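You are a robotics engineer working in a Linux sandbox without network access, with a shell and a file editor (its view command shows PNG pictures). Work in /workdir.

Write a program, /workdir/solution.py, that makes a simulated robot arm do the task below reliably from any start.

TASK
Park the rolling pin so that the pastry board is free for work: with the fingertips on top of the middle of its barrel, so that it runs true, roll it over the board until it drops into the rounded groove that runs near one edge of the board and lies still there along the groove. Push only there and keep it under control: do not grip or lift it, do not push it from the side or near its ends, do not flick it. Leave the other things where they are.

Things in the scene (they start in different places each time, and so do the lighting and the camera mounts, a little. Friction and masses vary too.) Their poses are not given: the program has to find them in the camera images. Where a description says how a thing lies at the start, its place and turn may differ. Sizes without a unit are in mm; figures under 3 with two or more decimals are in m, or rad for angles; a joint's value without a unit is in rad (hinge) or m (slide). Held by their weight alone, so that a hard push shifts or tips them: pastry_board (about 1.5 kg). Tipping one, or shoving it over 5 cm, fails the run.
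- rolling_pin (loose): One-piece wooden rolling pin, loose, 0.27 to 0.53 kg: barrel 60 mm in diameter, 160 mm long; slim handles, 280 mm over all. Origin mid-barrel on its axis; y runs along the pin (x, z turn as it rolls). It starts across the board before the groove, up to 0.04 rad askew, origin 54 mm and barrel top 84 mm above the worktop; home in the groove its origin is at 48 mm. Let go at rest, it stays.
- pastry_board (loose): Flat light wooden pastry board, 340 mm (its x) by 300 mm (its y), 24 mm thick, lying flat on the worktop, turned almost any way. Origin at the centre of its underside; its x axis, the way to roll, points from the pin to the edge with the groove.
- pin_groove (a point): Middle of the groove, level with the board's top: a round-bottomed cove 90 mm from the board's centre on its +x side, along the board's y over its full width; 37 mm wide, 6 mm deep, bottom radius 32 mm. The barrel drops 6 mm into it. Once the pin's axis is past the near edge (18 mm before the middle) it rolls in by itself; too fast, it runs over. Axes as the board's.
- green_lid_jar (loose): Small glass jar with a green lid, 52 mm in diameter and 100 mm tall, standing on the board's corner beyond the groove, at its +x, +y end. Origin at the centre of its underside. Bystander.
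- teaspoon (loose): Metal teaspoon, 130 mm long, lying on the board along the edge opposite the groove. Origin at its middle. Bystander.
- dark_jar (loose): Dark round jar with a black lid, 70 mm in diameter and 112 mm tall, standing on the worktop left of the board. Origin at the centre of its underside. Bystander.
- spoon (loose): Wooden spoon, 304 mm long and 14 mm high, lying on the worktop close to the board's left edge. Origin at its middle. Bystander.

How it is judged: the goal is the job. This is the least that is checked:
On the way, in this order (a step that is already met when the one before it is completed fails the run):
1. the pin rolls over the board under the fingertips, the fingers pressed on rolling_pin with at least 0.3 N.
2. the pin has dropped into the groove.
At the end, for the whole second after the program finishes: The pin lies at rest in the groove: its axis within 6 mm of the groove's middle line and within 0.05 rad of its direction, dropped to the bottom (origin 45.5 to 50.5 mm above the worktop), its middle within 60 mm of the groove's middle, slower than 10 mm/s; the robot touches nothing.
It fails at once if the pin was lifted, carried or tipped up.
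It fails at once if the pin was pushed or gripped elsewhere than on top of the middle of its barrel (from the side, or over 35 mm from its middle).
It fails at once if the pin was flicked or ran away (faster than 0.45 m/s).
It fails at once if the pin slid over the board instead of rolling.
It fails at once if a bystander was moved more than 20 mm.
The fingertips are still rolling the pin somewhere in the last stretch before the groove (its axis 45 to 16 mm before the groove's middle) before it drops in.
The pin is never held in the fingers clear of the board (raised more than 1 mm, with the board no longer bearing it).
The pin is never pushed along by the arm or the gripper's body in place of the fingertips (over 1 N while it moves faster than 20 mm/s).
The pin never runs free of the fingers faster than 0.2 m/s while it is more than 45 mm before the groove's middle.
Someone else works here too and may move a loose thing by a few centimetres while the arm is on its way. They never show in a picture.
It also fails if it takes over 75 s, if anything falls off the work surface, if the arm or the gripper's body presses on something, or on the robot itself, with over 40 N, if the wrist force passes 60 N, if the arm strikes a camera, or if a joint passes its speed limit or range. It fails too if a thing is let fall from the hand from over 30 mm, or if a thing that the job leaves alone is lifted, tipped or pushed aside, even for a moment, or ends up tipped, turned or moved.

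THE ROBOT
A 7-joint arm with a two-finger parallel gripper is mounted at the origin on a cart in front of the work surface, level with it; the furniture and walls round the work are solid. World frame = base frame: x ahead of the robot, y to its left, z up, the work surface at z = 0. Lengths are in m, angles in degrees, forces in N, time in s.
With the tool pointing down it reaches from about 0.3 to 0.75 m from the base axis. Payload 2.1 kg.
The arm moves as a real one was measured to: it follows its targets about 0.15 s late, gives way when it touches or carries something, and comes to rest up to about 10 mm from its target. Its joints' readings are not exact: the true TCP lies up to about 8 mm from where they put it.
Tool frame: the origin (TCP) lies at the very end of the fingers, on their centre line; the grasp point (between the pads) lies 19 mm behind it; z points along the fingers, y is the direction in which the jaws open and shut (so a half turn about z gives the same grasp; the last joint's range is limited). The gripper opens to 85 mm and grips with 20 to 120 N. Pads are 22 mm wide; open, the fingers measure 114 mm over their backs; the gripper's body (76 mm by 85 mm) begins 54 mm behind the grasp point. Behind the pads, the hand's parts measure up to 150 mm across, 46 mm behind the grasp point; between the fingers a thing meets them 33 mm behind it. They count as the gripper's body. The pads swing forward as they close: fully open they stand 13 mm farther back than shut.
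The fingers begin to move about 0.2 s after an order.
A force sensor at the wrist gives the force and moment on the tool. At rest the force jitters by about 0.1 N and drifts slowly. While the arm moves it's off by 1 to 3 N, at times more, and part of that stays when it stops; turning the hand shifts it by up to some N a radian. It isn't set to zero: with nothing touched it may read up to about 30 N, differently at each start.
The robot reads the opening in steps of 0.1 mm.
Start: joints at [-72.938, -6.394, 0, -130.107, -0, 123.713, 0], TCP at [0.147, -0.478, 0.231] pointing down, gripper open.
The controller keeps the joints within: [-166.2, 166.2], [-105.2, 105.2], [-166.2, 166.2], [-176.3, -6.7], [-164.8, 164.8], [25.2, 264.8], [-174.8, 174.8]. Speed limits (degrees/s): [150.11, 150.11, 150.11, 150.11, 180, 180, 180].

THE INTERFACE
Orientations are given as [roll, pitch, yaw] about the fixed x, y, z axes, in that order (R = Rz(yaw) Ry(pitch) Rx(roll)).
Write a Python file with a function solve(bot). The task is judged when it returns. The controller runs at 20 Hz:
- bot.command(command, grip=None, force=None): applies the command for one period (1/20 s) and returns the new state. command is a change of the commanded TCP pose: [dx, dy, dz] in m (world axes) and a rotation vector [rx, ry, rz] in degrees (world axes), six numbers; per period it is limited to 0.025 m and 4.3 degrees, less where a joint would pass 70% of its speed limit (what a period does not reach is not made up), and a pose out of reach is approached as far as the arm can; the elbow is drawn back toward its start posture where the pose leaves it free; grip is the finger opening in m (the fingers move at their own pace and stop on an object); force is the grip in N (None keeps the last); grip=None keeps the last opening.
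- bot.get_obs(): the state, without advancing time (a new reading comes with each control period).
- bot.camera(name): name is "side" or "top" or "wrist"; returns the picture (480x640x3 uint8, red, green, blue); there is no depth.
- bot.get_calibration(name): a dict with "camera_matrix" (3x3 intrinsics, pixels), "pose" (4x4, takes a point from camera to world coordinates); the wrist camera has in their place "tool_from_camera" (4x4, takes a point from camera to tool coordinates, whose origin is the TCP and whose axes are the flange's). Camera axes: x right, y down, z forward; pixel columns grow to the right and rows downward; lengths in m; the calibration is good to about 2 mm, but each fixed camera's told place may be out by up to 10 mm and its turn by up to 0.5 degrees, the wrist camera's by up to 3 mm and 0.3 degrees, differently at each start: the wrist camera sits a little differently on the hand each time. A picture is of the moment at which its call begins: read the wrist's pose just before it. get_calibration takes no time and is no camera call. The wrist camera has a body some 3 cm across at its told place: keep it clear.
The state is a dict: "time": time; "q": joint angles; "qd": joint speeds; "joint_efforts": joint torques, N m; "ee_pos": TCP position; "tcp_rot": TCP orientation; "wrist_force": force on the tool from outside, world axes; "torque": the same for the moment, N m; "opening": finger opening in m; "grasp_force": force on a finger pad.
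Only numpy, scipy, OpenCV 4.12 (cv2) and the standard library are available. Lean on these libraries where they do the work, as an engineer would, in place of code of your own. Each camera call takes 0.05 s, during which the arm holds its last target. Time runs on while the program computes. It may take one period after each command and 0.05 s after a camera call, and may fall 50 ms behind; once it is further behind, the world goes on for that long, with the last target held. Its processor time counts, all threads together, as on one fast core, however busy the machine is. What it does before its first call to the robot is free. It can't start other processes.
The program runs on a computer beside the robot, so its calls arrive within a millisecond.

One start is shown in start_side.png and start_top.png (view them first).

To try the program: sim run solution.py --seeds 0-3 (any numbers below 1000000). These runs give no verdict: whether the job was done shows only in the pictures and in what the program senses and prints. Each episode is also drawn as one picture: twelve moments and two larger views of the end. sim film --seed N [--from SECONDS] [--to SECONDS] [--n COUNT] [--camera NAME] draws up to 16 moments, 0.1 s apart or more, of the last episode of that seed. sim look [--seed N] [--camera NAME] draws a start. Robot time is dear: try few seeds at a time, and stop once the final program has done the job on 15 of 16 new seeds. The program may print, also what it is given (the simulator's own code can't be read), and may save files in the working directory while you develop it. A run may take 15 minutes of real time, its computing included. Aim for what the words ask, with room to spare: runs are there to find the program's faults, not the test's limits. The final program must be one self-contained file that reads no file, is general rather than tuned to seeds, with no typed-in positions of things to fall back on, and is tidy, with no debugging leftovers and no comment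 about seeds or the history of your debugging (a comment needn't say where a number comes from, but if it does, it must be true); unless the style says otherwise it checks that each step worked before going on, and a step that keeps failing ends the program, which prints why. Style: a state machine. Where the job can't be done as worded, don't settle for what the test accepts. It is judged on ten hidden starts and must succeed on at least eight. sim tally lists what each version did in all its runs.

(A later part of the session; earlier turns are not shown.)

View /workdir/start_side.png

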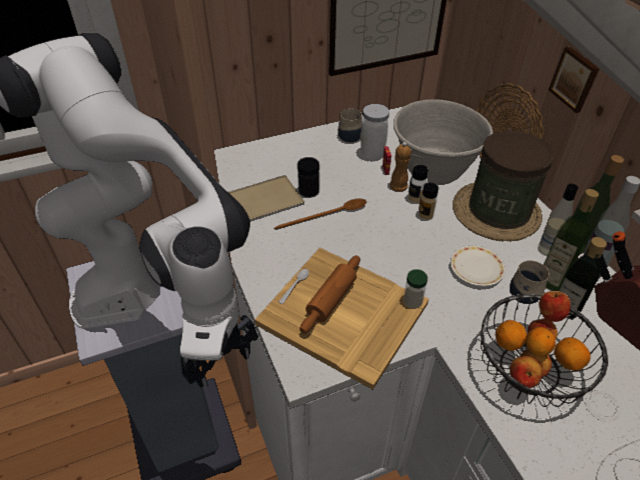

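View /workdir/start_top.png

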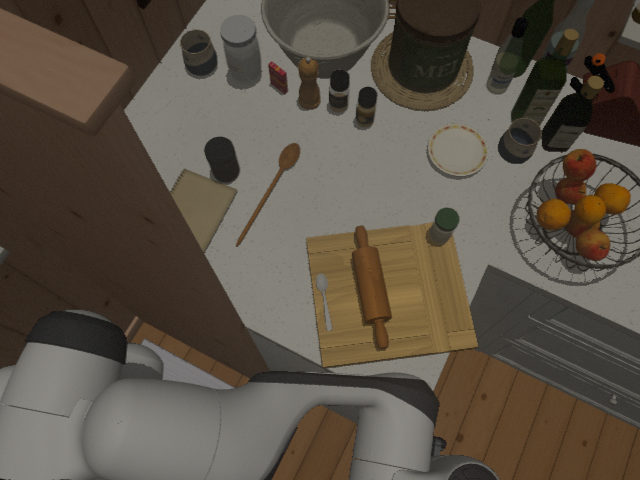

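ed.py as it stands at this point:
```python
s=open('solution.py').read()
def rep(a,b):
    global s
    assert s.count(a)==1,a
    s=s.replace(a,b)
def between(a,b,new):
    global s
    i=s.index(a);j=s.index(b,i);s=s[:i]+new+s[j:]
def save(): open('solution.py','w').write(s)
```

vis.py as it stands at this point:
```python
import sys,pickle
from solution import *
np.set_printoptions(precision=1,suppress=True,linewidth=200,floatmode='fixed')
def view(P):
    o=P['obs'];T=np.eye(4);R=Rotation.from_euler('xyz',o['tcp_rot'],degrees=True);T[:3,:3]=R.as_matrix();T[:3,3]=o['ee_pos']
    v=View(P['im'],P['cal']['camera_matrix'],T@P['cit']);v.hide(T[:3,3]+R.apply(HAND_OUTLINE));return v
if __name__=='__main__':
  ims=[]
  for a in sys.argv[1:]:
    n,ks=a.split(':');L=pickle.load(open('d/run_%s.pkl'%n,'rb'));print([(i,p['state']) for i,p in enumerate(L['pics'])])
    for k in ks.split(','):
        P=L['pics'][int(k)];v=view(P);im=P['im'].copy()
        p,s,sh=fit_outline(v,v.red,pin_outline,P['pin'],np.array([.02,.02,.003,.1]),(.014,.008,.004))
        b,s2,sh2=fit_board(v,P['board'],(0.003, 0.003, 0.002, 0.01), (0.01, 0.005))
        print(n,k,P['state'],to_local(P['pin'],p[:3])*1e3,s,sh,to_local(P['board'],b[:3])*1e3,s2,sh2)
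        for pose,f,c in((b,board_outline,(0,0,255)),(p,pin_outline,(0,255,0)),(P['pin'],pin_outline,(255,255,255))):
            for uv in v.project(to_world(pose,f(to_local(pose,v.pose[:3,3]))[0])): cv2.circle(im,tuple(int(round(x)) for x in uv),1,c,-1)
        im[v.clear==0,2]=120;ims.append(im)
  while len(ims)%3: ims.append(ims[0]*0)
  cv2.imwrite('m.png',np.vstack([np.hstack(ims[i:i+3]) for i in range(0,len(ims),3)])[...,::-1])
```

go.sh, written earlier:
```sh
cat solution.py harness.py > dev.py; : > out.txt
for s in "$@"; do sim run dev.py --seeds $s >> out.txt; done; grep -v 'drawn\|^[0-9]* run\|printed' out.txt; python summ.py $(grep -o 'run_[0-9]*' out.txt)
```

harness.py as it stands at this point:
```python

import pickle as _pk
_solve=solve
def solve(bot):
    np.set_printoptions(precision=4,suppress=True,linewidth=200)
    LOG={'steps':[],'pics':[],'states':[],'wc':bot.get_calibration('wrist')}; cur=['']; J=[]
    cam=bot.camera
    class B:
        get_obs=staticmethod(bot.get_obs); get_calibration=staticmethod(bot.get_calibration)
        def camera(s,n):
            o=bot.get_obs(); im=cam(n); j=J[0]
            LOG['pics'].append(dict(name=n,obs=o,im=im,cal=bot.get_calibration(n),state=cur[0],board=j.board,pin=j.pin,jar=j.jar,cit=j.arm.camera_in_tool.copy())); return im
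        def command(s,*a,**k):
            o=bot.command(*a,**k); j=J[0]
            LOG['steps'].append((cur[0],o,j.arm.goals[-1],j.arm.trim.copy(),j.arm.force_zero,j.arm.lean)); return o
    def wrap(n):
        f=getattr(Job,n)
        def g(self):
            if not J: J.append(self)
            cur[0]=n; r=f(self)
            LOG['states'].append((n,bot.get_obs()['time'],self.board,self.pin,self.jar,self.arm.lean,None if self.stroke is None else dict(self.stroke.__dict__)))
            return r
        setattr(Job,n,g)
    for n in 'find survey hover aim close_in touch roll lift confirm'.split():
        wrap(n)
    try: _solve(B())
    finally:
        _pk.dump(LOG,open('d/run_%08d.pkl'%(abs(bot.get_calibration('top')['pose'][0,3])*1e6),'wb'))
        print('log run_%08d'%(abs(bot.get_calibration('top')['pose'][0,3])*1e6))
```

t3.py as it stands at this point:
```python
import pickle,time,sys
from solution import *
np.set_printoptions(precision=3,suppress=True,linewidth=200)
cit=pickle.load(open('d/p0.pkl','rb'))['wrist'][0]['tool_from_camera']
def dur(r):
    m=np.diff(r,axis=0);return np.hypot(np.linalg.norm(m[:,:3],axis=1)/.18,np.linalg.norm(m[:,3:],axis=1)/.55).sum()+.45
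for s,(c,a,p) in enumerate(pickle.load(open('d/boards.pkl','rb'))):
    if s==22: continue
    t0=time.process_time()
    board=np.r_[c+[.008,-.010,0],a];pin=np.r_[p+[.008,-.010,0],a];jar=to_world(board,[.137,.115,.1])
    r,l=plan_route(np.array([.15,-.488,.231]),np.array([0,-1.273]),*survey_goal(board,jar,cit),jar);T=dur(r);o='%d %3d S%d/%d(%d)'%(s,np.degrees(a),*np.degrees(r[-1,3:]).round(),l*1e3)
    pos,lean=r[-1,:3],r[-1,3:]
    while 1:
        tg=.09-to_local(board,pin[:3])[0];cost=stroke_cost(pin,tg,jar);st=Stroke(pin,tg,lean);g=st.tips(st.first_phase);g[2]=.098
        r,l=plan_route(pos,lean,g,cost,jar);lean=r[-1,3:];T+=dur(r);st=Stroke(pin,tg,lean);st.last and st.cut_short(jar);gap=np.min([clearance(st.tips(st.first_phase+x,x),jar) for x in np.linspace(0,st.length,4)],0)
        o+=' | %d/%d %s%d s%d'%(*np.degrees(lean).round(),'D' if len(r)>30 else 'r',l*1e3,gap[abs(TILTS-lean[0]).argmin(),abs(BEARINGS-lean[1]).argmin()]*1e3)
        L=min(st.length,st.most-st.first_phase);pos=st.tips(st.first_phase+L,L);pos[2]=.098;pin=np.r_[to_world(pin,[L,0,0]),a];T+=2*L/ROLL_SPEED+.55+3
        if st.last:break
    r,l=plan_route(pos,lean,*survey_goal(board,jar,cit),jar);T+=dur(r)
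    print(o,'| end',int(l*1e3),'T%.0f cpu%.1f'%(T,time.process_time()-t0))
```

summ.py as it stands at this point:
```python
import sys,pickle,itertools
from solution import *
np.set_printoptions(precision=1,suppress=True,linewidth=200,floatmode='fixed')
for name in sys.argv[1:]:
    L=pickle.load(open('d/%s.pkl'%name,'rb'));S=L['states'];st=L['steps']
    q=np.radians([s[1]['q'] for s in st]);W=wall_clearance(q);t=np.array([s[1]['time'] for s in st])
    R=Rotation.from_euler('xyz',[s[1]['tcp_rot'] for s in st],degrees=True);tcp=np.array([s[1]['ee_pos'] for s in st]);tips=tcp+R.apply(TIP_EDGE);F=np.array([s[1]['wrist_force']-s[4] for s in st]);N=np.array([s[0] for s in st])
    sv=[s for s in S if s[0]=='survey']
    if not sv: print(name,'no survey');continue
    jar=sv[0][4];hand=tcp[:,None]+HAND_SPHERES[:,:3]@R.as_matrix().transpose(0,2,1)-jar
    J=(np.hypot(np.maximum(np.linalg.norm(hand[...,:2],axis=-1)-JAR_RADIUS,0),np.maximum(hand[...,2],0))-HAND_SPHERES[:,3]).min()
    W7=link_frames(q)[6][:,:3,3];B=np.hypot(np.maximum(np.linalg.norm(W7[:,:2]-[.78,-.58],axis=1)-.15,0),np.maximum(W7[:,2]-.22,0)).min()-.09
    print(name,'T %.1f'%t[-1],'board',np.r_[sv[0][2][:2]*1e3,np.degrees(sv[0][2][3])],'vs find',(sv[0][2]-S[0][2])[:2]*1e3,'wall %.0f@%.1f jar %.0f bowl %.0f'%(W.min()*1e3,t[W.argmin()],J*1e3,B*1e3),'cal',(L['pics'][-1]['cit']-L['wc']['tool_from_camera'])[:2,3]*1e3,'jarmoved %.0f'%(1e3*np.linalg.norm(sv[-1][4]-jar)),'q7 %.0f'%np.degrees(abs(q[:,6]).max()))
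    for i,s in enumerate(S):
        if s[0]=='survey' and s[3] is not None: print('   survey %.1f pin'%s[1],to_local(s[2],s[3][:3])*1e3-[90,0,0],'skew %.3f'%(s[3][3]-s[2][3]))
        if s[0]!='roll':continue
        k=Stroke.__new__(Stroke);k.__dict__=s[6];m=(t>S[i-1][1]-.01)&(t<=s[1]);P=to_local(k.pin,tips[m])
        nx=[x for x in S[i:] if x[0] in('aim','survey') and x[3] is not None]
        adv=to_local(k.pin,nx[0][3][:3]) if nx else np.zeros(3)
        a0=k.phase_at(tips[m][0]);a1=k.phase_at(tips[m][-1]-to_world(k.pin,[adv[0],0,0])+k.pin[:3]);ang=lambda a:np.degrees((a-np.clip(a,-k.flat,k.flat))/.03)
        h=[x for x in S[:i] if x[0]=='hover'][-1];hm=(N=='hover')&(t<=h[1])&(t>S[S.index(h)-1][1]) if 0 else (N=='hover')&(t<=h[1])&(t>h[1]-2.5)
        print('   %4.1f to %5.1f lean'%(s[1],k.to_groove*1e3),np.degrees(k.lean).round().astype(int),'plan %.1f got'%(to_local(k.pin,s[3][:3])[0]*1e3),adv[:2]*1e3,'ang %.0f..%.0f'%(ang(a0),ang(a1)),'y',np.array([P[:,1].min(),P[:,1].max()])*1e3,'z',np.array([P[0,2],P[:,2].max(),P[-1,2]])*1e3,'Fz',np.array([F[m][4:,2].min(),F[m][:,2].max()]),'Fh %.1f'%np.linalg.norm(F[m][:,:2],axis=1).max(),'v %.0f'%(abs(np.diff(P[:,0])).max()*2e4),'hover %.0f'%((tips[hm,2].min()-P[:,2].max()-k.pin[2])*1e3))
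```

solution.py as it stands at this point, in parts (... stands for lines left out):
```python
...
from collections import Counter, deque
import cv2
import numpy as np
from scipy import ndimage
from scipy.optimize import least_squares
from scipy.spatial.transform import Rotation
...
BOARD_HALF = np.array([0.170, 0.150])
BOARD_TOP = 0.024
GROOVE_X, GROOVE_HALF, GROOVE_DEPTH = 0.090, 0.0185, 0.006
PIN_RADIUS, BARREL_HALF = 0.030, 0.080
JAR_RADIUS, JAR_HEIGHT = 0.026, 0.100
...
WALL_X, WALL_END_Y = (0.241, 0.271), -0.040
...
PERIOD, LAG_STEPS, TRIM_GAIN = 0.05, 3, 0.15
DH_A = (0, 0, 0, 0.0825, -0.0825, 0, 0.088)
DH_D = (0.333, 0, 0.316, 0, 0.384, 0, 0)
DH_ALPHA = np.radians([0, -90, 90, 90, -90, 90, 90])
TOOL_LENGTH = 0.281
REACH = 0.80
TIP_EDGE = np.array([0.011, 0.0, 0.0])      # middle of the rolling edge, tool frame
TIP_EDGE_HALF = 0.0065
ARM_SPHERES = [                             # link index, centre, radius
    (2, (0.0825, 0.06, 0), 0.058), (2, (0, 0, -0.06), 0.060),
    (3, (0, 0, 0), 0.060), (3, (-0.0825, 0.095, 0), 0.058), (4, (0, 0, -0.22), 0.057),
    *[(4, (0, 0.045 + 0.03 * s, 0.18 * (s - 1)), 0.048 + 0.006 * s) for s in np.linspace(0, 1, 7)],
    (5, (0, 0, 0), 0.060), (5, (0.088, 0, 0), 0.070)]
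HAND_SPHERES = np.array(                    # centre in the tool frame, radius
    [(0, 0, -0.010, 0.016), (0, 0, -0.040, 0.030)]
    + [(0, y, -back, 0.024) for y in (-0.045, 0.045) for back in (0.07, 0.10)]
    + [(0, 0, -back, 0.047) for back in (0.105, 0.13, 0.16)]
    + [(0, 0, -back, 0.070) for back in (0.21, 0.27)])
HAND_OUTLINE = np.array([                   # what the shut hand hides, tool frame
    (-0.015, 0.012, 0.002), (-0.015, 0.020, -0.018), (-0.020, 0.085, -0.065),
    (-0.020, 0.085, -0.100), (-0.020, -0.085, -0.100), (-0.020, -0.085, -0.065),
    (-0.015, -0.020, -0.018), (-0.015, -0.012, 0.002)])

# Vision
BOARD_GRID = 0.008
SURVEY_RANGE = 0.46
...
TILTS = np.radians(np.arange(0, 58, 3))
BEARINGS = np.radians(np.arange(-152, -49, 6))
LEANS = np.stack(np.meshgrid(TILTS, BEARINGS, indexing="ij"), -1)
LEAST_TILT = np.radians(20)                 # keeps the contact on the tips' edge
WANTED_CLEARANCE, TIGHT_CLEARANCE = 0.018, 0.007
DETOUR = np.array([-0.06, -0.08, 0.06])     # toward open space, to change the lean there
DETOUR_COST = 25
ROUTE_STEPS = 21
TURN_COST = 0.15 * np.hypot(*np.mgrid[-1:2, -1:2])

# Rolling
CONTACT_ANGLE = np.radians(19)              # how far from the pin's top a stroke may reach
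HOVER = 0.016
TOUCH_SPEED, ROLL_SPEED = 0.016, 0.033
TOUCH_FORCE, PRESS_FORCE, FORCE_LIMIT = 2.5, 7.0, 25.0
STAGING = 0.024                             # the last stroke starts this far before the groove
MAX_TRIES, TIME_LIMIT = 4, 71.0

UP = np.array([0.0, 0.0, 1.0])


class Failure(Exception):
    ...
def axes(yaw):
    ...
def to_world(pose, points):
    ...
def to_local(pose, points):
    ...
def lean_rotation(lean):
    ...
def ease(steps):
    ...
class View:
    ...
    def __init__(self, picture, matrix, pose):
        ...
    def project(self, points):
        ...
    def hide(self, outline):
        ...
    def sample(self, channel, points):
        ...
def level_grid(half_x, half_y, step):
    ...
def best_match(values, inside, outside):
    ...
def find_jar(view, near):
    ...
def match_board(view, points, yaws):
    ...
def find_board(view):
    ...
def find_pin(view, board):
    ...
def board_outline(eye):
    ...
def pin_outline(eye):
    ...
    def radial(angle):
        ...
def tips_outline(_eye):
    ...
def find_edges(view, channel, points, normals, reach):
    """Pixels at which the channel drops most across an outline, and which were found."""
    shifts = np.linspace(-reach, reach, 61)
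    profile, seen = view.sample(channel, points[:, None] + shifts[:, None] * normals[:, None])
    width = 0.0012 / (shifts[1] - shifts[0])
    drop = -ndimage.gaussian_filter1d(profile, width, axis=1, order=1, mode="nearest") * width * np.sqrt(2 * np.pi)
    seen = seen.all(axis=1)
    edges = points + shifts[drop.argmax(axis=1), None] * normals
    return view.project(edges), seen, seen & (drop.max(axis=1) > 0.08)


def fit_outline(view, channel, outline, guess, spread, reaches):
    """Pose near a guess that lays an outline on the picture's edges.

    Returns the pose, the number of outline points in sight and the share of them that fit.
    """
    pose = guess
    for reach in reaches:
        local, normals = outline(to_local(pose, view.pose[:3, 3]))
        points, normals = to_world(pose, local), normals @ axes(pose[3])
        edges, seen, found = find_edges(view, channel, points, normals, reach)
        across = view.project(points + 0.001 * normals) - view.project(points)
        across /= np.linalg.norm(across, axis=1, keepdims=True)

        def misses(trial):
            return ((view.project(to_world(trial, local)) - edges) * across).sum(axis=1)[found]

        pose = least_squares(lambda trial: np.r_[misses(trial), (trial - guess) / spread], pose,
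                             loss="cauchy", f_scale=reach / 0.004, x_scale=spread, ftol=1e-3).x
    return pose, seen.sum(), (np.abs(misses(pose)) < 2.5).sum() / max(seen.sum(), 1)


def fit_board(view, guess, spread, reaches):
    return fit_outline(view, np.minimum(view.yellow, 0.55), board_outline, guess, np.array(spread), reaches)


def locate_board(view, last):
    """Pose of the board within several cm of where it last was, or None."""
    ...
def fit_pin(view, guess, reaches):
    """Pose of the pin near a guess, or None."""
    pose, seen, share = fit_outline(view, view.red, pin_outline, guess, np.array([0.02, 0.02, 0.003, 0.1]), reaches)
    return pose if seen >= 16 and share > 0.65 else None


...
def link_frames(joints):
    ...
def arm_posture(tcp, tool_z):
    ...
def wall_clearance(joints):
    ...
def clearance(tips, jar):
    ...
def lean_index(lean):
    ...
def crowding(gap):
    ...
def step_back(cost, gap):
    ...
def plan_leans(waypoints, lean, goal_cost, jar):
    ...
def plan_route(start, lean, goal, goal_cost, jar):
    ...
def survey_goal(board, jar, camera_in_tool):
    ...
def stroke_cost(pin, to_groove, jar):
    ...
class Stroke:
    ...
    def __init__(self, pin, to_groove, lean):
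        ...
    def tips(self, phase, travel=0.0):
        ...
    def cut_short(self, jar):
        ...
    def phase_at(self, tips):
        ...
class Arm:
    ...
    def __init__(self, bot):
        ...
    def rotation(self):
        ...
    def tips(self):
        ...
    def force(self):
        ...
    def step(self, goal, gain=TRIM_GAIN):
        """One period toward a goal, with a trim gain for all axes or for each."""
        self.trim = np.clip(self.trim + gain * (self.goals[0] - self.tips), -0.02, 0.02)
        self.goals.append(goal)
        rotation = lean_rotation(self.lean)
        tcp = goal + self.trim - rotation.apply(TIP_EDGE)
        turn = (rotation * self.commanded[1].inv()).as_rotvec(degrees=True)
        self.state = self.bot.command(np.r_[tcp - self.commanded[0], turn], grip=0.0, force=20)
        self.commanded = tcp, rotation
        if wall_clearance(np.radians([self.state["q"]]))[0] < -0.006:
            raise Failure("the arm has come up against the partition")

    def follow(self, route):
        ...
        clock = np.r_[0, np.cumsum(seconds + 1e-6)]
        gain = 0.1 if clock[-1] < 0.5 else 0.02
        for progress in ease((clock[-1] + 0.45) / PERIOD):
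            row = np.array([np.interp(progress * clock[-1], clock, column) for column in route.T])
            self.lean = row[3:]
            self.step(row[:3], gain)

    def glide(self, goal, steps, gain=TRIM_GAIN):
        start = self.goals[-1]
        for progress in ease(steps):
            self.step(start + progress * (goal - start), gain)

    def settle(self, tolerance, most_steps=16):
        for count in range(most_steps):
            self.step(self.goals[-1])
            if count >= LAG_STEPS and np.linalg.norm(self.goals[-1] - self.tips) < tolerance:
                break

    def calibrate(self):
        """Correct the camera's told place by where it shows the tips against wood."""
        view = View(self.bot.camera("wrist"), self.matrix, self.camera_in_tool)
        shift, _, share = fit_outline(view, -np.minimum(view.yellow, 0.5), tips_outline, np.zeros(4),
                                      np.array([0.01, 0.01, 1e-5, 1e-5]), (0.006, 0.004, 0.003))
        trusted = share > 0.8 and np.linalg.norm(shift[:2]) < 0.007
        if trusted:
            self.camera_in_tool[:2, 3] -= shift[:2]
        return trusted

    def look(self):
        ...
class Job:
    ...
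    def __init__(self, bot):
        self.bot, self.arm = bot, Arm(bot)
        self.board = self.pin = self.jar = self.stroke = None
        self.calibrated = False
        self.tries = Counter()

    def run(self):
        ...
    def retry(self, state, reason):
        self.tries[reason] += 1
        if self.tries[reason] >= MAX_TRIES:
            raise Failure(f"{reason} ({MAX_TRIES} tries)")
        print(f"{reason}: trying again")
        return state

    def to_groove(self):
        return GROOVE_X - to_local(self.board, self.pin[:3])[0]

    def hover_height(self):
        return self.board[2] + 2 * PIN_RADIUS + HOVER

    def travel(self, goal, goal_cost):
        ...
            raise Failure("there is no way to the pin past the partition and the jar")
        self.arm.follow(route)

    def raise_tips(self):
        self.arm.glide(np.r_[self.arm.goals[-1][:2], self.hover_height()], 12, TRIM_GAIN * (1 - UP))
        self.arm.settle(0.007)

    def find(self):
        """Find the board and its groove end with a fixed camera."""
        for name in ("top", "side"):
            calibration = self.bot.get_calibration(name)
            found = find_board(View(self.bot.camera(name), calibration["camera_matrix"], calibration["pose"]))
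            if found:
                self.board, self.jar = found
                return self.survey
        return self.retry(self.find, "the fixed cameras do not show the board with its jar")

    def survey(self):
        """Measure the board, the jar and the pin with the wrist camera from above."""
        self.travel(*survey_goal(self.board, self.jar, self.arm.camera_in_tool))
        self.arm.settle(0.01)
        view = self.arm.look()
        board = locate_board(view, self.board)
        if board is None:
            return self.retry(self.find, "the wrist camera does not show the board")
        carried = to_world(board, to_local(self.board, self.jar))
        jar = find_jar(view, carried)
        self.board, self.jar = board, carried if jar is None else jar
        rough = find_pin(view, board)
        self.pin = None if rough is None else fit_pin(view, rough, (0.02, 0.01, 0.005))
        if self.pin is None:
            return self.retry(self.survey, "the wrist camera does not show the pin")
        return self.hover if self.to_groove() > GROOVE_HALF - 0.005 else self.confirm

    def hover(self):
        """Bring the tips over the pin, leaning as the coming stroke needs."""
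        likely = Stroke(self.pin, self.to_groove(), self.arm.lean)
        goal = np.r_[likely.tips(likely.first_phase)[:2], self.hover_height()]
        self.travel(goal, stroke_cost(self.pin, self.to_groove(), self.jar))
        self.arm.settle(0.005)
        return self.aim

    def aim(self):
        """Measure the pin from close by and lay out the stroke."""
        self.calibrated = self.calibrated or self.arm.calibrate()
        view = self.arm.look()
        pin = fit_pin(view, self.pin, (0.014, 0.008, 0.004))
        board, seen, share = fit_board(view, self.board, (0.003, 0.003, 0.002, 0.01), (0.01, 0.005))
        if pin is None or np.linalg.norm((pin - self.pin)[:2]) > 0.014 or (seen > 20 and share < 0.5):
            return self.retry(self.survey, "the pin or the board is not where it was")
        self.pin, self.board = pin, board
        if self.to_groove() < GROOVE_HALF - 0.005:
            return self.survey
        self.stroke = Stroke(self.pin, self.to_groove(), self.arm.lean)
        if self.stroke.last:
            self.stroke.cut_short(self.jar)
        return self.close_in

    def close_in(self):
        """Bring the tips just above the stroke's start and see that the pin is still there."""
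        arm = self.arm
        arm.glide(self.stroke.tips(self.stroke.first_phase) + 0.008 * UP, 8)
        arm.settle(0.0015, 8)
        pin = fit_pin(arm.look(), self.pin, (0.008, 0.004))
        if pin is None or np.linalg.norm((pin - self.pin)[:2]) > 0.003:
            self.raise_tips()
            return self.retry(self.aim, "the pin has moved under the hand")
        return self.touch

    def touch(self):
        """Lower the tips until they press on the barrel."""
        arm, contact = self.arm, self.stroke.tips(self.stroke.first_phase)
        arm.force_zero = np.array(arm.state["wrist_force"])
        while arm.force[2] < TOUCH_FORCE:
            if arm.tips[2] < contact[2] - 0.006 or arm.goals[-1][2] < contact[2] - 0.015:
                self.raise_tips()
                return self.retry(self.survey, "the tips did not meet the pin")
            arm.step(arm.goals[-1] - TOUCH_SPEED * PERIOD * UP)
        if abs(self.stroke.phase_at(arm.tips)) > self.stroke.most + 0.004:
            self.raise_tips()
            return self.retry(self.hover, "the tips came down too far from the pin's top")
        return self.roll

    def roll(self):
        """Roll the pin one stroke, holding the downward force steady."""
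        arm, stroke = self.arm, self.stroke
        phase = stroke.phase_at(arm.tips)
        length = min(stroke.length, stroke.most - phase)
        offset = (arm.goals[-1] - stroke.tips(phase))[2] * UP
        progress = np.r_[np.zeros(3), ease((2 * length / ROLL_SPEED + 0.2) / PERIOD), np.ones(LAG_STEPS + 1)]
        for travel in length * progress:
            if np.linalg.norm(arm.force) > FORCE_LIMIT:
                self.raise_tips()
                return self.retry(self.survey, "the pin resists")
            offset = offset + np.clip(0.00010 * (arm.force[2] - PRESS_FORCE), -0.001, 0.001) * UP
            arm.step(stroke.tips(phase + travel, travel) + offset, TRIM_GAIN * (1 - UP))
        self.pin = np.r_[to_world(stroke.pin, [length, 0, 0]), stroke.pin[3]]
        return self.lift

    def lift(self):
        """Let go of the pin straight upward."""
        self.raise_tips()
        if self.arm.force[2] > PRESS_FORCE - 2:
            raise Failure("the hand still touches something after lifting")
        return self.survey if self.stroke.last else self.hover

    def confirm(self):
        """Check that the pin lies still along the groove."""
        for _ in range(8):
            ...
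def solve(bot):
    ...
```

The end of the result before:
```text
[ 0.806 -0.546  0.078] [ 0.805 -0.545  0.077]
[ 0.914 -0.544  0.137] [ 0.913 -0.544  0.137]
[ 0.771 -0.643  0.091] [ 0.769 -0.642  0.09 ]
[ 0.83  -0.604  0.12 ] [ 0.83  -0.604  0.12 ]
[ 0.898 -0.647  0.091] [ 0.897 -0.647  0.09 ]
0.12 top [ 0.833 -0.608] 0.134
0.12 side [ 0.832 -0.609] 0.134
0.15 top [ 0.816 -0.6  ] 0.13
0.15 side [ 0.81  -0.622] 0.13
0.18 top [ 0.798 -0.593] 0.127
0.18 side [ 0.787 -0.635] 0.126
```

```bash
cd /workdir; python - <<'E'
from ed import *
rep("    + [(0, 0, -back, 0.070) for back in (0.21, 0.27)])","    + [(0.04, 0.04, -0.195, 0.045), (0, 0, -0.21, 0.060), (0, 0, -0.27, 0.070)])")
between("HAND_OUTLINE =","# Vision",'''HAND_HALF_OUTLINE = np.array([              # what the shut hand hides from the camera, tool frame
    (-0.0125, 0.009, 0.001), (-0.0125, 0.016, -0.009), (-0.0145, 0.017, -0.038),
    (-0.0145, 0.029, -0.042), (-0.0145, 0.064, -0.085), (-0.0145, 0.064, -0.100)])
HAND_OUTLINE = np.vstack([HAND_HALF_OUTLINE, HAND_HALF_OUTLINE[::-1] * [1, -1, 1]])

''')
rep('''    seen = seen.all(axis=1)
    edges = points + shifts[drop.argmax(axis=1), None] * normals
    return view.project(edges), seen, seen & (drop.max(axis=1) > 0.08)''','''    seen = ndimage.minimum_filter1d(seen, 2 * round(1.5 * width) + 1, axis=1)
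    drop[~seen] = 0
    edges = points + shifts[drop.argmax(axis=1), None] * normals
    in_sight = seen[:, np.abs(shifts) <= 0.4 * reach].all(axis=1)
    return view.project(edges), in_sight, in_sight & (drop.max(axis=1) > 0.08)''')
rep("HOVER = 0.016\n","HOVER = 0.016\nSTAND_OFF = np.array([-0.005, -0.024])      # toward the wrist, so that the hand hides less of the pin\n")
rep("TOUCH_SPEED, ROLL_SPEED = 0.016, 0.033","TOUCH_SPEED, ROLL_SPEED, CREEP_SPEED = 0.016, 0.050, 0.010")
rep('''        likely = Stroke(self.pin, self.to_groove(), self.arm.lean)
        goal = np.r_[likely.tips(likely.first_phase)[:2], self.hover_height()]
''','''        goal = np.r_[self.pin[:2] + STAND_OFF, self.hover_height()]
''')
rep('"""Bring the tips over the pin, leaning as the coming stroke needs."""','"""Bring the tips near the pin, leaning as the coming stroke needs."""')
rep("        self.arm.settle(0.005)\n","        self.arm.settle(0.008)\n")
between("        pin = fit_pin(view, self.pin, (0.014","        if self.to_groove() < GROOVE_HALF - 0.005:",'''        board, seen, share = fit_board(view, self.board, (0.004, 0.004, 0.003, 0.01), (0.014, 0.008, 0.005))
        expected = np.r_[to_world(board, [*to_local(self.board, self.pin[:3])[:2], PIN_RADIUS]), self.pin[3]]
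        pin = fit_pin(view, expected, (0.012, 0.008, 0.004))
        if pin is None or np.linalg.norm((pin - expected)[:2]) > 0.010 or (seen > 20 and share < 0.4):
            return self.retry(self.survey, "the pin or the board is not where it was")
        self.pin, self.board = pin, board
''')
# jar kept in the board's frame
rep("        self.board = self.pin = self.jar = self.stroke = None","        self.board = self.pin = self.jar_on_board = self.stroke = None")
rep("    def to_groove(self):","    @property\n    def jar(self):\n        return to_world(self.board, self.jar_on_board)\n\n    def to_groove(self):")
rep("                self.board, self.jar = found\n","                self.board, self.jar_on_board = found[0], to_local(*found)\n")
between("        carried = to_world(board","        rough = find_pin",'''        self.board = board
        jar = find_jar(view, self.jar)
        if jar is not None:
            self.jar_on_board = to_local(board, jar)
''')
between("    def close_in(self):","    def touch(self):",'''    def close_in(self):
        """Bring the tips just above the stroke's start and see that the pin is still there."""
        arm = self.arm
        start, end = arm.goals[-1], self.stroke.tips(self.stroke.first_phase) + 0.008 * UP
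        for progress in ease(8 + np.linalg.norm(end - start) / 0.004):
            arm.step(start + progress ** (1 + 3 * UP) * (end - start), 0.6 * TRIM_GAIN)
        arm.settle(0.0015, 12)
        _, seen, share = fit_outline(arm.look(), "red", pin_outline, self.pin, np.full(4, 0.0015), (0.005,))
        if seen >= 10 and share < 0.5:
            self.raise_tips()
            return self.retry(self.survey, "the pin has moved under the hand")
        return self.touch

''')
rep('''        _, seen, share = fit_outline(arm.look(), "red", pin_outline, self.pin, np.full(4, 0.0015), (0.005,))
        if seen >= 10 and share < 0.5:''','''        view = arm.look()
        pin, seen, share = fit_outline(view, view.red, pin_outline, self.pin, (0.003, 0.003, 0.001, 0.01), (0.006, 0.004))
        if seen >= 10 and (share < 0.5 or abs(to_local(self.pin, pin[:3])[0]) > 0.004):''')
rep("guess, np.array(spread), reaches)","guess, spread, reaches)")
rep("np.array([0.02, 0.02, 0.003, 0.1])","(0.02, 0.02, 0.002, 0.1)")
rep("np.array([0.01, 0.01, 1e-5, 1e-5])","(0.01, 0.01, 1e-5, 1e-5)")
between("    def roll(self):","    def lift(self):",'''    def roll(self):
        """Roll the pin one stroke under a steady downward force, until the tips have gone far enough."""
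        arm, stroke = self.arm, self.stroke
        phase = stroke.phase_at(arm.tips)
        length = min(stroke.length, stroke.most - phase)
        path = np.array([stroke.tips(phase + travel, travel) for travel in np.linspace(0, length, 20)])
        ahead, (forward, sideways, _) = to_local(stroke.pin, path)[:, 0], axes(stroke.pin[3])
        offset, speed, deadline = arm.goals[-1][2] - path[0, 2], 0.0, arm.state["time"] + 4
        while (reached := to_local(stroke.pin, arm.tips)[0]) < ahead[-1] - 0.0015:
            if np.linalg.norm(arm.force) > FORCE_LIMIT or arm.state["time"] > deadline:
                self.raise_tips()
                return self.retry(self.survey, "the pin resists")
            speed = min(speed + 0.15 * PERIOD, ROLL_SPEED, CREEP_SPEED + 2.5 * (ahead[-1] - reached))
            offset += np.clip(FORCE_GAIN * (arm.force[2] - PRESS_FORCE), -0.001, 0.001)
            goal = arm.goals[-1] + speed * PERIOD * forward
            goal[2] = offset + np.interp(reached + speed * LAG_STEPS * PERIOD, ahead, path[:, 2])
            arm.step(goal, TRIM_GAIN * np.outer(sideways, sideways))
        self.pin = np.r_[to_world(stroke.pin, [length, 0, 0]), stroke.pin[3]]
        return self.lift

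''')
rep("STAGING = 0.024 ","FORCE_GAIN = 1e-4                           # m per N and period\nSTAGING = 0.024 ")
rep('''with a trim gain for all axes or for each."""
        self.trim = np.clip(self.trim + gain * (self.goals[0] - self.tips), -0.02, 0.02)''','''with a trim gain that is a number or a matrix."""
        self.trim = np.clip(self.trim + np.dot(gain, self.goals[0] - self.tips), -0.02, 0.02)''')
between("    def glide(self","    def settle(self",'''    def rise(self, height):
        """Go straight up from where the tips are."""
        standing_error = (self.goals[-1] - self.tips) * (1 - UP)
        self.trim += standing_error
        start = self.goals[-1] - standing_error
        self.goals.extend([start] * LAG_STEPS)
        for progress in ease(11):
            self.step(start + progress * (height - start[2]) * UP, gain=0)
        self.settle(0.008)

''')
between("        self.arm.glide(np.r_","    def find(self):","        self.arm.rise(self.hover_height())\n\n")
save()
h=open('harness.py').read().replace("jar=j.jar","jar=None").replace("self.pin,self.jar,","self.pin,None if self.board is None else self.jar,");open('harness.py','w').write(h)
t=open('t3.py').read().replace("g=st.tips(st.first_phase);g[2]=.098","g=np.r_[pin[:2]+STAND_OFF,.1]")
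t=t.replace("def dur(r):","BW=[]\ndef dur(r):\n    R=lean_rotation(r[:,3:]).as_matrix();h=r[:,None,:3]+np.r_[HAND_SPHERES[:,:3],[[0,0,-.31]]]@R.transpose(0,2,1);BW.append((np.hypot(np.maximum(np.linalg.norm(h[...,:2]-[.833,-.608],axis=-1)-.14,0),np.maximum(h[...,2]-.175,0))-np.r_[HAND_SPHERES[:,3],.06]).min())").replace("'T%.0f cpu%.1f'%(T,time.process_time()-t0))","'T%.0f bowl%.0f'%(T,min(BW)*1e3));BW.clear()")
open('t3.py','w').write(t)
t=open('summ.py').read().replace("[.78,-.58],axis=1)-.15,0),np.maximum(W7[:,2]-.22,0)).min()-.09","[.833,-.608],axis=1)-.14,0),np.maximum(W7[:,2]-.175,0)).min()-.07");open('summ.py','w').write(t)
E
OMP_NUM_THREADS=1 python t3.py | cut -c1-220;  python vis.py 00112326:3 00112018:3,4,5 00129610:4 00105051:3,4,9,12 | grep -v '^\['
```

View /workdir/m.png

```text
0 108 S21/-92(22) | 45/-140 r18 s15 | 27/-146 r26 s15 | 24/-128 r19 s8 | end 18 T25 bowl211
1  24 S21/-104(28) | 48/-68 r18 s22 | 48/-68 r21 s19 | 48/-68 r18 s17 | 48/-68 r16 s17 | 51/-74 r22 s23 | end 18 T35 bowl92
2 129 S21/-86(20) | 42/-128 r18 s15 | 27/-152 r23 s15 | 21/-140 r32 s22 | 21/-134 r25 s19 | end 18 T31 bowl210
3 276 S21/-104(26) | 42/-146 r24 s16 | 39/-152 r31 s14 | 51/-98 r14 s18 | 45/-80 r27 s19 | 42/-80 r31 s22 | 39/-80 r34 s21 | 33/-80 r28 s16 | end 18 T46 bowl135
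4 126 S21/-86(18) | 45/-80 r18 s21 | 51/-80 r20 s27 | 51/-80 r26 s18 | 39/-152 r14 s16 | 39/-146 r21 s9 | end 22 T36 bowl106
5 186 S21/-98(31) | 54/-92 r18 s18 | 33/-152 r9 s13 | 24/-140 r17 s15 | 21/-134 r20 s18 | 21/-134 r26 s20 | 21/-134 r35 s25 | end 31 T41 bowl138
6 261 S21/-110(31) | 57/-98 r16 s18 | 54/-98 r24 s18 | 51/-98 r24 s16 | 48/-98 r24 s14 | end 18 T27 bowl149
7 168 S21/-92(26) | 42/-110 r18 s19 | 42/-110 r20 s19 | 21/-140 r22 s17 | 21/-140 r46 s33 | 21/-140 r42 s27 | end 26 T35 bowl207
8 335 S21/-92(18) | 39/-86 r18 s18 | 36/-86 r25 s18 | 33/-92 r23 s15 | end 18 T22 bowl96
9 333 S21/-92(19) | 45/-86 r18 s18 | 42/-86 r27 s19 | 39/-92 r27 s18 | end 18 T23 bowl101
10 147 S21/-92(22) | 42/-86 r18 s19 | 45/-86 r26 s17 | 48/-86 r23 s15 | 24/-146 r14 s17 | end 19 T31 bowl120
11 111 S21/-110(31) | 42/-80 r18 s20 | 48/-86 r19 s24 | 51/-86 r22 s20 | 57/-92 r19 s23 | 39/-146 r15 s18 | 33/-128 r20 s12 | 27/-110 r18 s8 | end 12 T46 bowl124
12 156 S21/-104(30) | 48/-86 r18 s17 | 51/-92 r22 s17 | 27/-146 r15 s14 | 21/-128 r18 s19 | 21/-128 r20 s18 | end 20 T36 bowl125
13 180 S21/-80(17) | 42/-86 r18 s18 | 42/-74 r20 s18 | 42/-74 r17 s15 | 45/-62 r22 s18 | 48/-50 r21 s11 | 21/-140 r11 s16 | end 17 T43 bowl96
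14 357 S21/-98(27) | 24/-146 r32 s15 | 51/-98 r15 s17 | 51/-92 r20 s20 | 48/-86 r18 s16 | end 18 T31 bowl114
15 114 S21/-116(32) | 57/-86 r15 s19 | 57/-80 r18 s11 | 57/-74 r13 s2 | 57/-68 r5 s2 | 57/-68 r5 s-3 | 54/-152 D0 s-1 | end 14 T43 bowl71
16 207 S18/-110(27) | 54/-68 r13 s17 | 54/-62 r19 s15 | 36/-152 r13 s16 | 21/-140 r19 s16 | 21/-140 r21 s19 | end 27 T37 bowl91
17 213 S21/-92(22) | 42/-74 r18 s19 | 42/-74 r27 s23 | 39/-74 r25 s20 | 36/-74 r23 s18 | 33/-74 r21 s16 | end 18 T34 bowl108
18 126 S21/-110(33) | 48/-152 r19 s5 | 45/-140 r16 s7 | 42/-128 r18 s6 | end 18 T25 bowl268
19 119 S18/-92(30) | 57/-98 r16 s18 | 42/-146 r14 s16 | 39/-134 r22 s18 | 39/-122 r19 s17 | 39/-110 r19 s10 | end 18 T36 bowl172
20 258 S21/-92(28) | 21/-116 r29 s24 | 21/-116 r30 s21 | 21/-116 r27 s19 | 21/-116 r24 s18 | 21/-116 r23 s19 | 21/-116 r23 s18 | end 27 T36 bowl254
21 129 S21/-80(21) | 45/-86 r18 s21 | 51/-116 r18 s18 | 24/-140 r18 s15 | 24/-128 r18 s16 | end 16 T31 bowl146
23 135 S21/-80(21) | 48/-104 r18 s17 | 51/-110 r21 s18 | 24/-140 r17 s19 | 24/-128 r20 s19 | end 17 T30 bowl194
24 252 S21/-110(31) | 57/-98 r18 s18 | 57/-110 r27 s19 | 57/-122 r24 s17 | 54/-122 r22 s19 | 51/-122 r21 s16 | 48/-122 r22 s16 | end 18 T37 bowl151
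25 213 S21/-92(32) | 45/-86 r18 s18 | 42/-86 r21 s17 | 39/-80 r21 s16 | 27/-152 r18 s15 | 21/-152 r27 s19 | 21/-152 r32 s24 | 21/-152 r35 s30 | end 34 T46 bowl131
26 315 S21/-92(24) | 42/-86 r18 s20 | 39/-86 r28 s21 | 36/-86 r28 s21 | 33/-86 r29 s21 | end 18 T27 bowl118
27 198 S24/-86(20) | 45/-74 r18 s17 | 42/-74 r18 s10 | 27/-152 r12 s15 | 24/-152 r24 s12 | end 16 T30 bowl116
28 111 S21/-122(38) | 45/-92 r16 s21 | 48/-86 r21 s21 | 54/-86 r20 s24 | 57/-80 r23 s22 | 57/-74 r22 s19 | 57/-74 r18 s10 | 57/-68 r12 s4 | 57/-62 r6 s4 | end 7 T51 bowl67
29 180 S21/-110(33) | 54/-80 r18 s16 | 54/-74 r17 s14 | 57/-68 r20 s18 | 33/-140 r10 s19 | 24/-128 r18 s17 | 24/-128 r17 s17 | end 24 T42 bowl82
30 279 S21/-110(33) | 54/-92 r18 s18 | 51/-98 r27 s17 | 48/-104 r26 s17 | 45/-104 r26 s18 | end 18 T28 bowl123
31 243 S21/-92(24) | 42/-86 r18 s19 | 36/-74 r25 s16 | 33/-74 r27 s18 | 30/-74 r30 s21 | end 19 T28 bowl154
32 198 S21/-110(33) | 45/-80 r18 s19 | 45/-80 r22 s17 | 30/-152 r16 s16 | 21/-146 r26 s18 | 21/-140 r29 s15 | end 33 T35 bowl128
33 177 S21/-110(29) | 51/-74 r18 s15 | 54/-68 r22 s19 | 36/-152 r11 s18 | 21/-128 r20 s17 | 21/-128 r19 s20 | end 25 T37 bowl91
34 294 S21/-104(31) | 48/-152 r18 s2 | 57/-80 D13 s14 | 54/-86 r25 s16 | 51/-92 r25 s16 | 48/-92 r26 s19 | end 16 T37 bowl95
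35 303 S21/-86(20) | 42/-80 r18 s22 | 39/-80 r31 s23 | 36/-80 r32 s24 | 33/-80 r33 s24 | end 18 T26 bowl108
36 222 S21/-98(25) | 27/-152 r22 s13 | 21/-152 r24 s16 | 21/-152 r27 s20 | 21/-152 r30 s23 | 21/-152 r28 s22 | end 25 T33 bowl249
37 312 S24/-92(22) | 54/-86 r19 s18 | 51/-86 r31 s21 | 45/-80 r28 s18 | 42/-80 r32 s21 | 36/-80 r28 s17 | end 18 T33 bowl103
38 291 S21/-86(19) | 39/-86 r18 s18 | 36/-86 r32 s21 | 30/-86 r27 s17 | end 18 T21 bowl151
39 192 S18/-98(26) | 48/-86 r18 s17 | 24/-152 r15 s17 | 21/-152 r23 s21 | 21/-152 r28 s23 | 21/-152 r32 s16 | end 26 T35 bowl149
00112326 3 aim [-3.8 -2.2  5.6] 18 1.0 [-2.5 -3.5  2.8] 65 0.8769230769230769
00112018 3 aim [ 3.1 -1.9  6.0] 42 1.0 [-0.8 -1.0  5.3] 58 0.7586206896551724
00112018 4 close_in [-3.1  3.0  6.1] 34 1.0 [-1.3 -1.1  1.3] 56 0.6964285714285714
00112018 5 aim [-3.1  3.4  6.1] 33 1.0 [-0.9 -0.9  1.2] 55 0.7454545454545455
00129610 4 aim [-7.1  4.4 -0.0] 17 1.0 [-4.5  0.0  4.3] 56 0.9464285714285714
00105051 3 aim [ 7.6 -0.7  7.0] 45 1.0 [ 4.2 -0.8  4.6] 75 0.7866666666666666
00105051 4 close_in [-0.1  0.1  0.0] 42 1.0 [ 0.1  0.1 -0.1] 71 0.7746478873239436
00105051 9 aim [ 0.1 -1.7 -0.1] 34 1.0 [ 0.1 -0.2  1.2] 62 0.7580645161290323
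00105051 12 close_in [-2.0  2.9  6.1] 39 1.0 [ 0.1  0.1 -0.0] 59 0.7796610169491526
```

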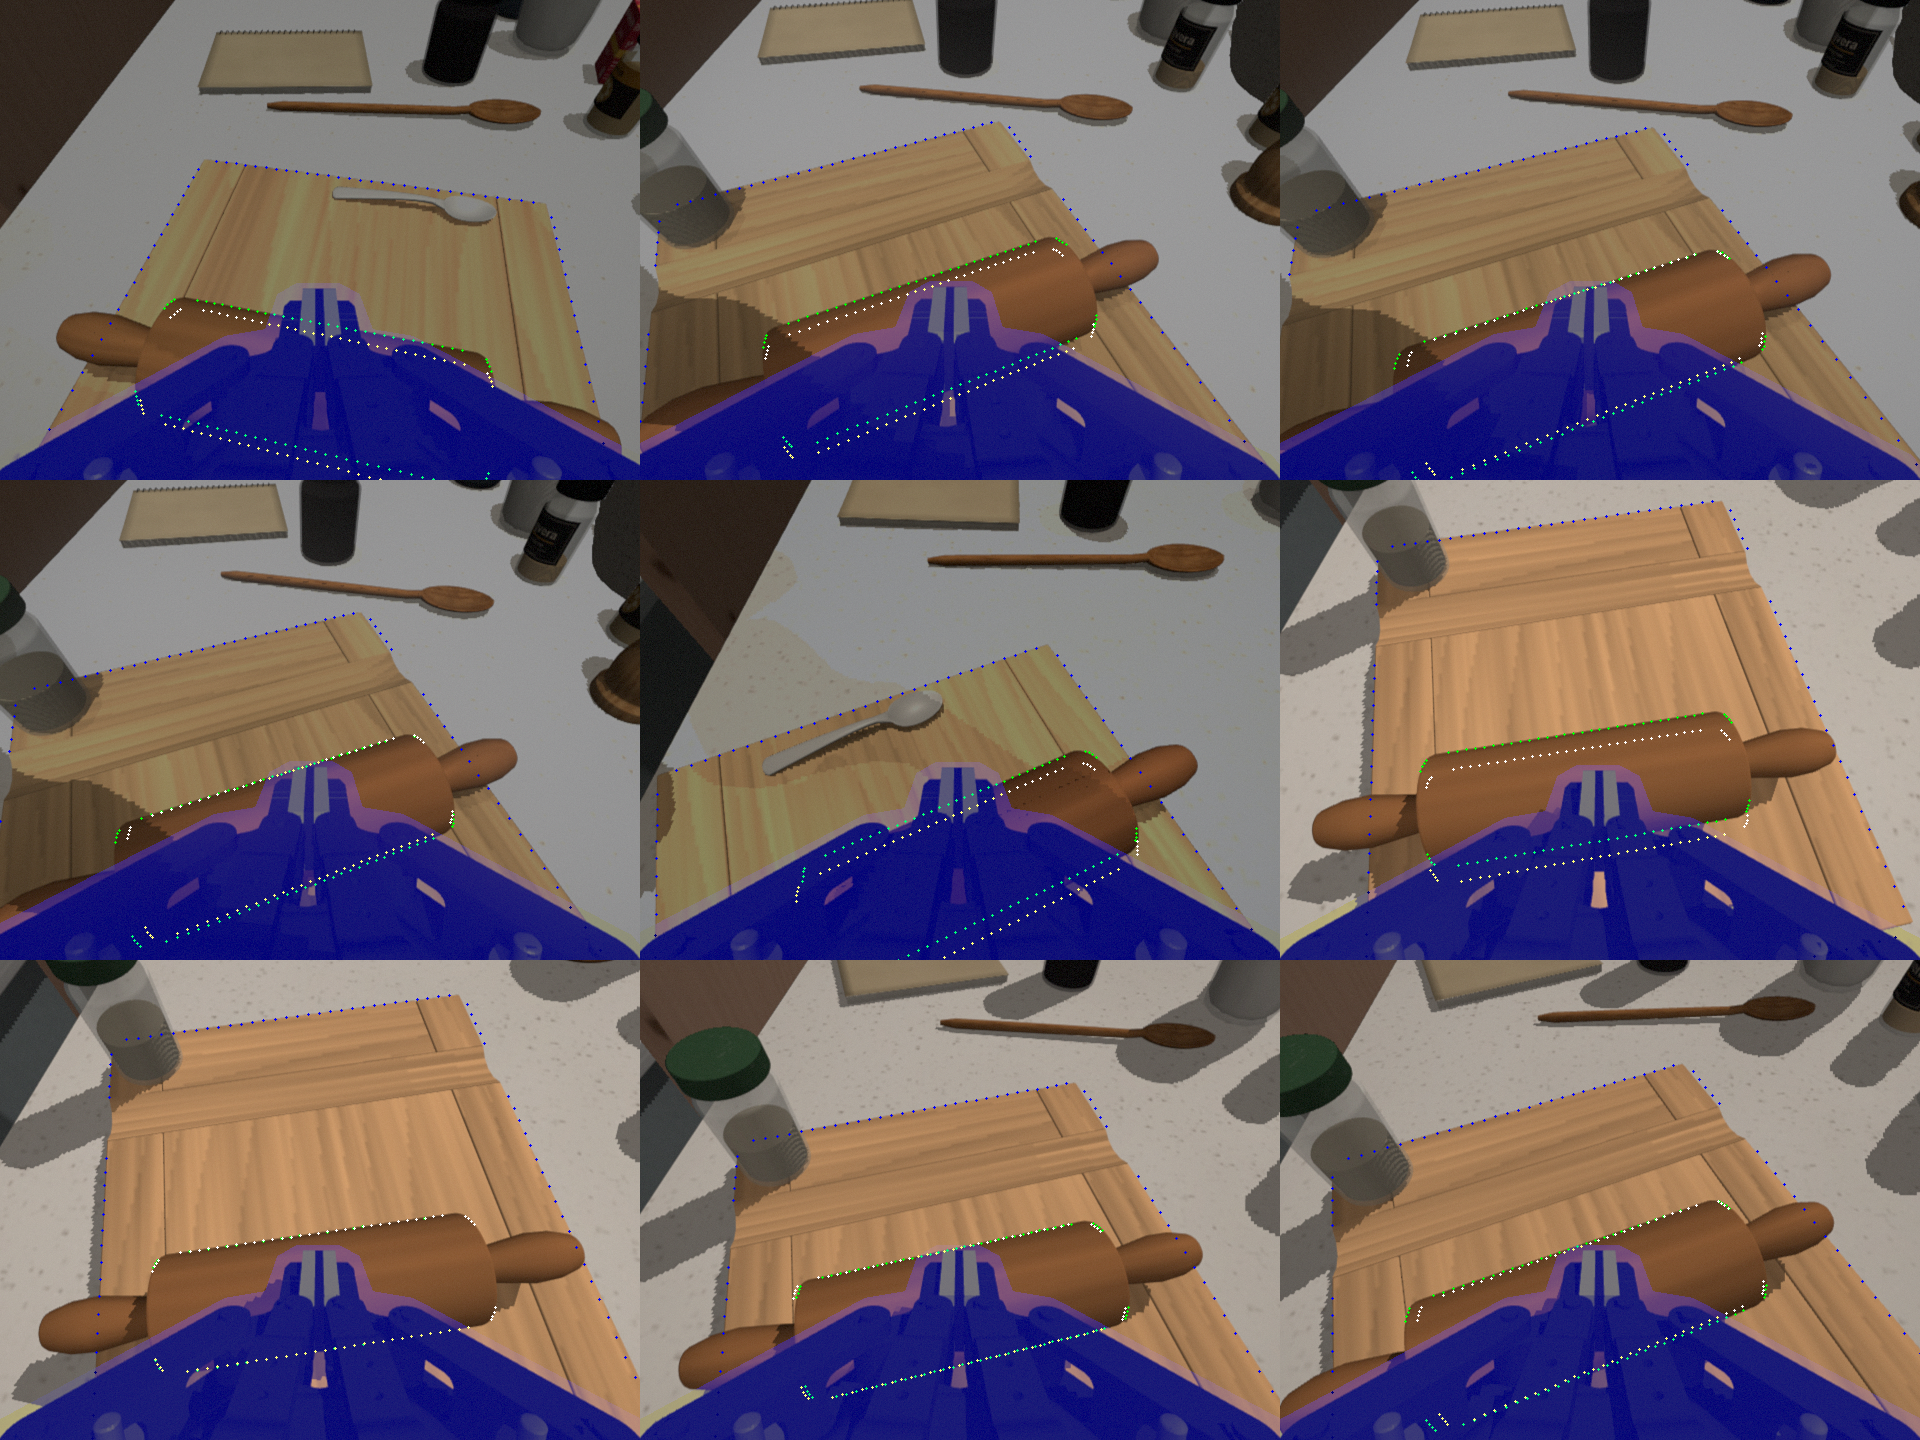

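```bash
cd /workdir; python - <<'E'
t=open('summ.py').read()
t=t.replace("        h=[x for","""        a=(P[:,0]+P[0,0])/2;ok=(F[m][:,2]>3)&(P[:,0]-P[0,0]>.001)
        ap=least_squares(lambda x:(x[0]-np.maximum(abs(a-x[1])-k.flat,0)**2/.06-P[:,2])[ok]*1e3,[.03,0],x_scale=.001).x*1e3 if not k.last else np.zeros(2)
        h=[x for""").replace("'hover %.0f'","'apex',ap,'d.u %.1f'%np.cos(k.lean[1]-k.pin[3]),'hover %.0f'").replace("'y',np.array([P[:,1].min(),P[:,1].max()])*1e3,'z',np.array([P[0,2],P[:,2].max(),P[-1,2]])*1e3,","'y %.0f'%(abs(P[:,1]).max()*1e3),")
open('summ.py','w').write(t)
E
sh go.sh 6 15 22 11
```

```text
seed 6: ran (27.68 s, 0.93 s of it while the program computed)
  peaks (forces smoothed over 0.04 s; joint_speed as a share of its limit): {'wrist_N': 7.82, 'joint_speed': 0.23}
    the pin or the board is not where it was: trying again
    pin parked, 1.0 mm and 0.003 rad off the groove's middle line
    log run_00112326
seed 15: ran (37.71 s, 1.06 s of it while the program computed)
  peaks (forces smoothed over 0.04 s; joint_speed as a share of its limit): {'wrist_N': 12.4, 'joint_speed': 0.28}
    pin parked, -4.3 mm and -0.010 rad off the groove's middle line
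    log run_00112018
seed 22: ran (41.68 s, 1.43 s of it while the program computed)
  peaks (forces smoothed over 0.04 s; joint_speed as a share of its limit): {'wrist_N': 10.42, 'joint_speed': 0.26}
    pin parked, 0.2 mm and 0.003 rad off the groove's middle line
    log run_00129610
seed 11: ran (47.26 s, 1.11 s of it while the program computed)
  peaks (forces smoothed over 0.04 s; joint_speed as a share of its limit): {'wrist_N': 11.6, 'joint_speed': 0.33}
    pin parked, -4.9 mm and -0.004 rad off the groove's middle line
    log run_00105051
run_00112326 T 26.3 board [ 572.2 -183.8  261.9] vs find [ 0.2 -7.8] wall 27@5.5 jar 27 bowl 99 cal [-2.5  1.0] jarmoved 2 q7 70
   survey 4.3 pin [-74.9  -8.5  28.3] skew -0.017
   10.6 to  77.0 lean [ 54 -86] plan 17.7 got [20.1  1.6] ang -14..8 y 1 Fz [4.8 7.8] Fh 3.6 v 64 apex [27.1 -0.6] d.u 1.0 hover 14
   15.8 to  57.3 lean [ 51 -80] plan 16.7 got [18.6  1.7] ang -14..6 y 2 Fz [4.0 6.3] Fh 3.2 v 54 apex [27.5 -0.3] d.u 1.0 hover 18
   20.9 to  39.5 lean [ 48 -74] plan 15.5 got [15.5 -0.0] ang -11..7 y 2 Fz [3.3 6.8] Fh 3.6 v 54 apex [27.6  0.2] d.u 0.9 hover 16
   survey 25.9 pin [-1.0 -4.7 22.5] skew 0.003
run_00112018 T 36.3 board [ 582.6 -203.9  114.7] vs find [  2.6 -11.9] wall 17@31.7 jar 101 bowl 69 cal [-1.8 -2.0] jarmoved 2 q7 72
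   survey 4.4 pin [-111.3  -16.0   26.8] skew -0.015
   10.7 to 107.9 lean [ 54 -86] plan 21.0 got [21.7 -2.3] ang -14..13 y 2 Fz [3.9 9.7] Fh 4.2 v 55 apex [28.3  0.1] d.u -0.9 hover 14
   15.7 to  85.3 lean [ 57 -80] plan 20.4 got [21.2  0.5] ang -17..15 y 0 Fz [5.4 9.7] Fh 2.7 v 55 apex [29.1  0.7] d.u -1.0 hover 16
   20.7 to  64.1 lean [ 57 -74] plan 20.0 got [21.1  0.2] ang -17..15 y 1 Fz [4.6 9.2] Fh 1.9 v 55 apex [28.8  1.0] d.u -1.0 hover 16
   25.7 to  43.1 lean [ 57 -68] plan 19.1 got [19.9  0.6] ang -17..16 y 1 Fz [5.0 8.6] Fh 2.6 v 54 apex [29.2  1.0] d.u -1.0 hover 16
   31.0 to  24.1 lean [ 57 -62] plan 12.1 got [28.7 -4.5] ang -14..-24 y 2 Fz [ 6.3 12.2] Fh 4.7 v 64 apex [0.0 0.0] d.u -1.0 hover 16
   survey 35.9 pin [  4.3 -23.1  17.1] skew -0.010
run_00129610 T 40.2 board [ 510.2 -279.9  295.7] vs find [10.2 -7.9] wall 34@38.9 jar 18 bowl 135 cal [-2.0  0.9] jarmoved 9 q7 56
   survey 4.0 pin [-126.8   21.0   25.2] skew 0.026
   10.0 to 126.2 lean [ 48 -92] plan 25.5 got [29.4  1.9] ang -19..7 y 2 Fz [4.2 7.9] Fh 3.1 v 69 apex [31.4  3.0] d.u 0.9 hover 7
   15.3 to  97.5 lean [ 42 -80] plan 18.4 got [20.8  3.1] ang -16..6 y 1 Fz [3.7 8.0] Fh 3.5 v 66 apex [32.1  3.2] d.u 1.0 hover 15
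   20.6 to  76.8 lean [ 39 -86] plan 17.6 got [20.8  4.0] ang -16..1 y 2 Fz [4.9 8.8] Fh 3.7 v 73 apex [32.2  4.2] d.u 0.9 hover 15
   25.9 to  56.1 lean [ 36 -92] plan 16.0 got [18.8  3.1] ang -14..0 y 1 Fz [4.8 8.8] Fh 3.8 v 76 apex [32.3  4.3] d.u 0.9 hover 14
   30.9 to  37.3 lean [ 33 -98] plan 12.8 got [15.8  1.1] ang -8..0 y 1 Fz [1.8 6.8] Fh 3.0 v 72 apex [32.3  3.4] d.u 0.8 hover 14
   36.5 to  21.3 lean [  33 -104] plan 19.3 got [23.5  3.2] ang -15..0 y 4 Fz [ 1.9 18.7] Fh 4.9 v 72 apex [0.0 0.0] d.u 0.7 hover 15
   survey 39.8 pin [-0.2 42.1 20.4] skew 0.003
run_00105051 T 45.9 board [ 543.3 -230.2  109.8] vs find [ 19.3 -14.2] wall 14@40.0 jar 16 bowl 108 cal [-3.3  1.1] jarmoved 6 q7 65
   survey 4.0 pin [-153.8   16.3   27.0] skew -0.031
    9.8 to 151.0 lean [ 39 -80] plan 20.3 got [20.9 -2.2] ang -16..18 y 2 Fz [ 5.7 10.4] Fh 4.0 v 65 apex [31.1 -2.0] d.u -1.0 hover 10
   14.6 to 131.0 lean [ 45 -80] plan 21.1 got [22.5  0.3] ang -18..15 y 1 Fz [3.6 9.8] Fh 3.5 v 68 apex [31.4 -1.6] d.u -1.0 hover 12
   19.4 to 109.0 lean [ 51 -80] plan 21.0 got [23.1 -1.2] ang -18..14 y 2 Fz [3.4 9.3] Fh 3.8 v 63 apex [31.1 -0.8] d.u -1.0 hover 10
   24.1 to  86.4 lean [ 54 -80] plan 20.6 got [21.4 -6.6] ang -17..15 y 3 Fz [3.6 9.5] Fh 3.2 v 63 apex [31.5 -0.7] d.u -1.0 hover 13
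   31.1 to  67.2 lean [  42 -152] plan 18.7 got [20.0  2.1] ang -5..4 y 7 Fz [ 3.4 11.2] Fh 4.1 v 65 apex [31.0  3.1] d.u -0.2 hover 12
   36.0 to  48.1 lean [  45 -146] plan 18.6 got [19.0  0.5] ang -4..6 y 6 Fz [ 3.8 10.4] Fh 3.5 v 62 apex [30.6 -1.3] d.u -0.2 hover 15
   41.3 to  30.0 lean [  36 -128] plan 25.5 got [29.1  1.9] ang -16..1 y 3 Fz [ 2.9 10.6] Fh 3.9 v 69 apex [0.0 0.0] d.u -0.5 hover 14
   survey 45.5 pin [ 4.9  9.2 18.9] skew -0.004
```

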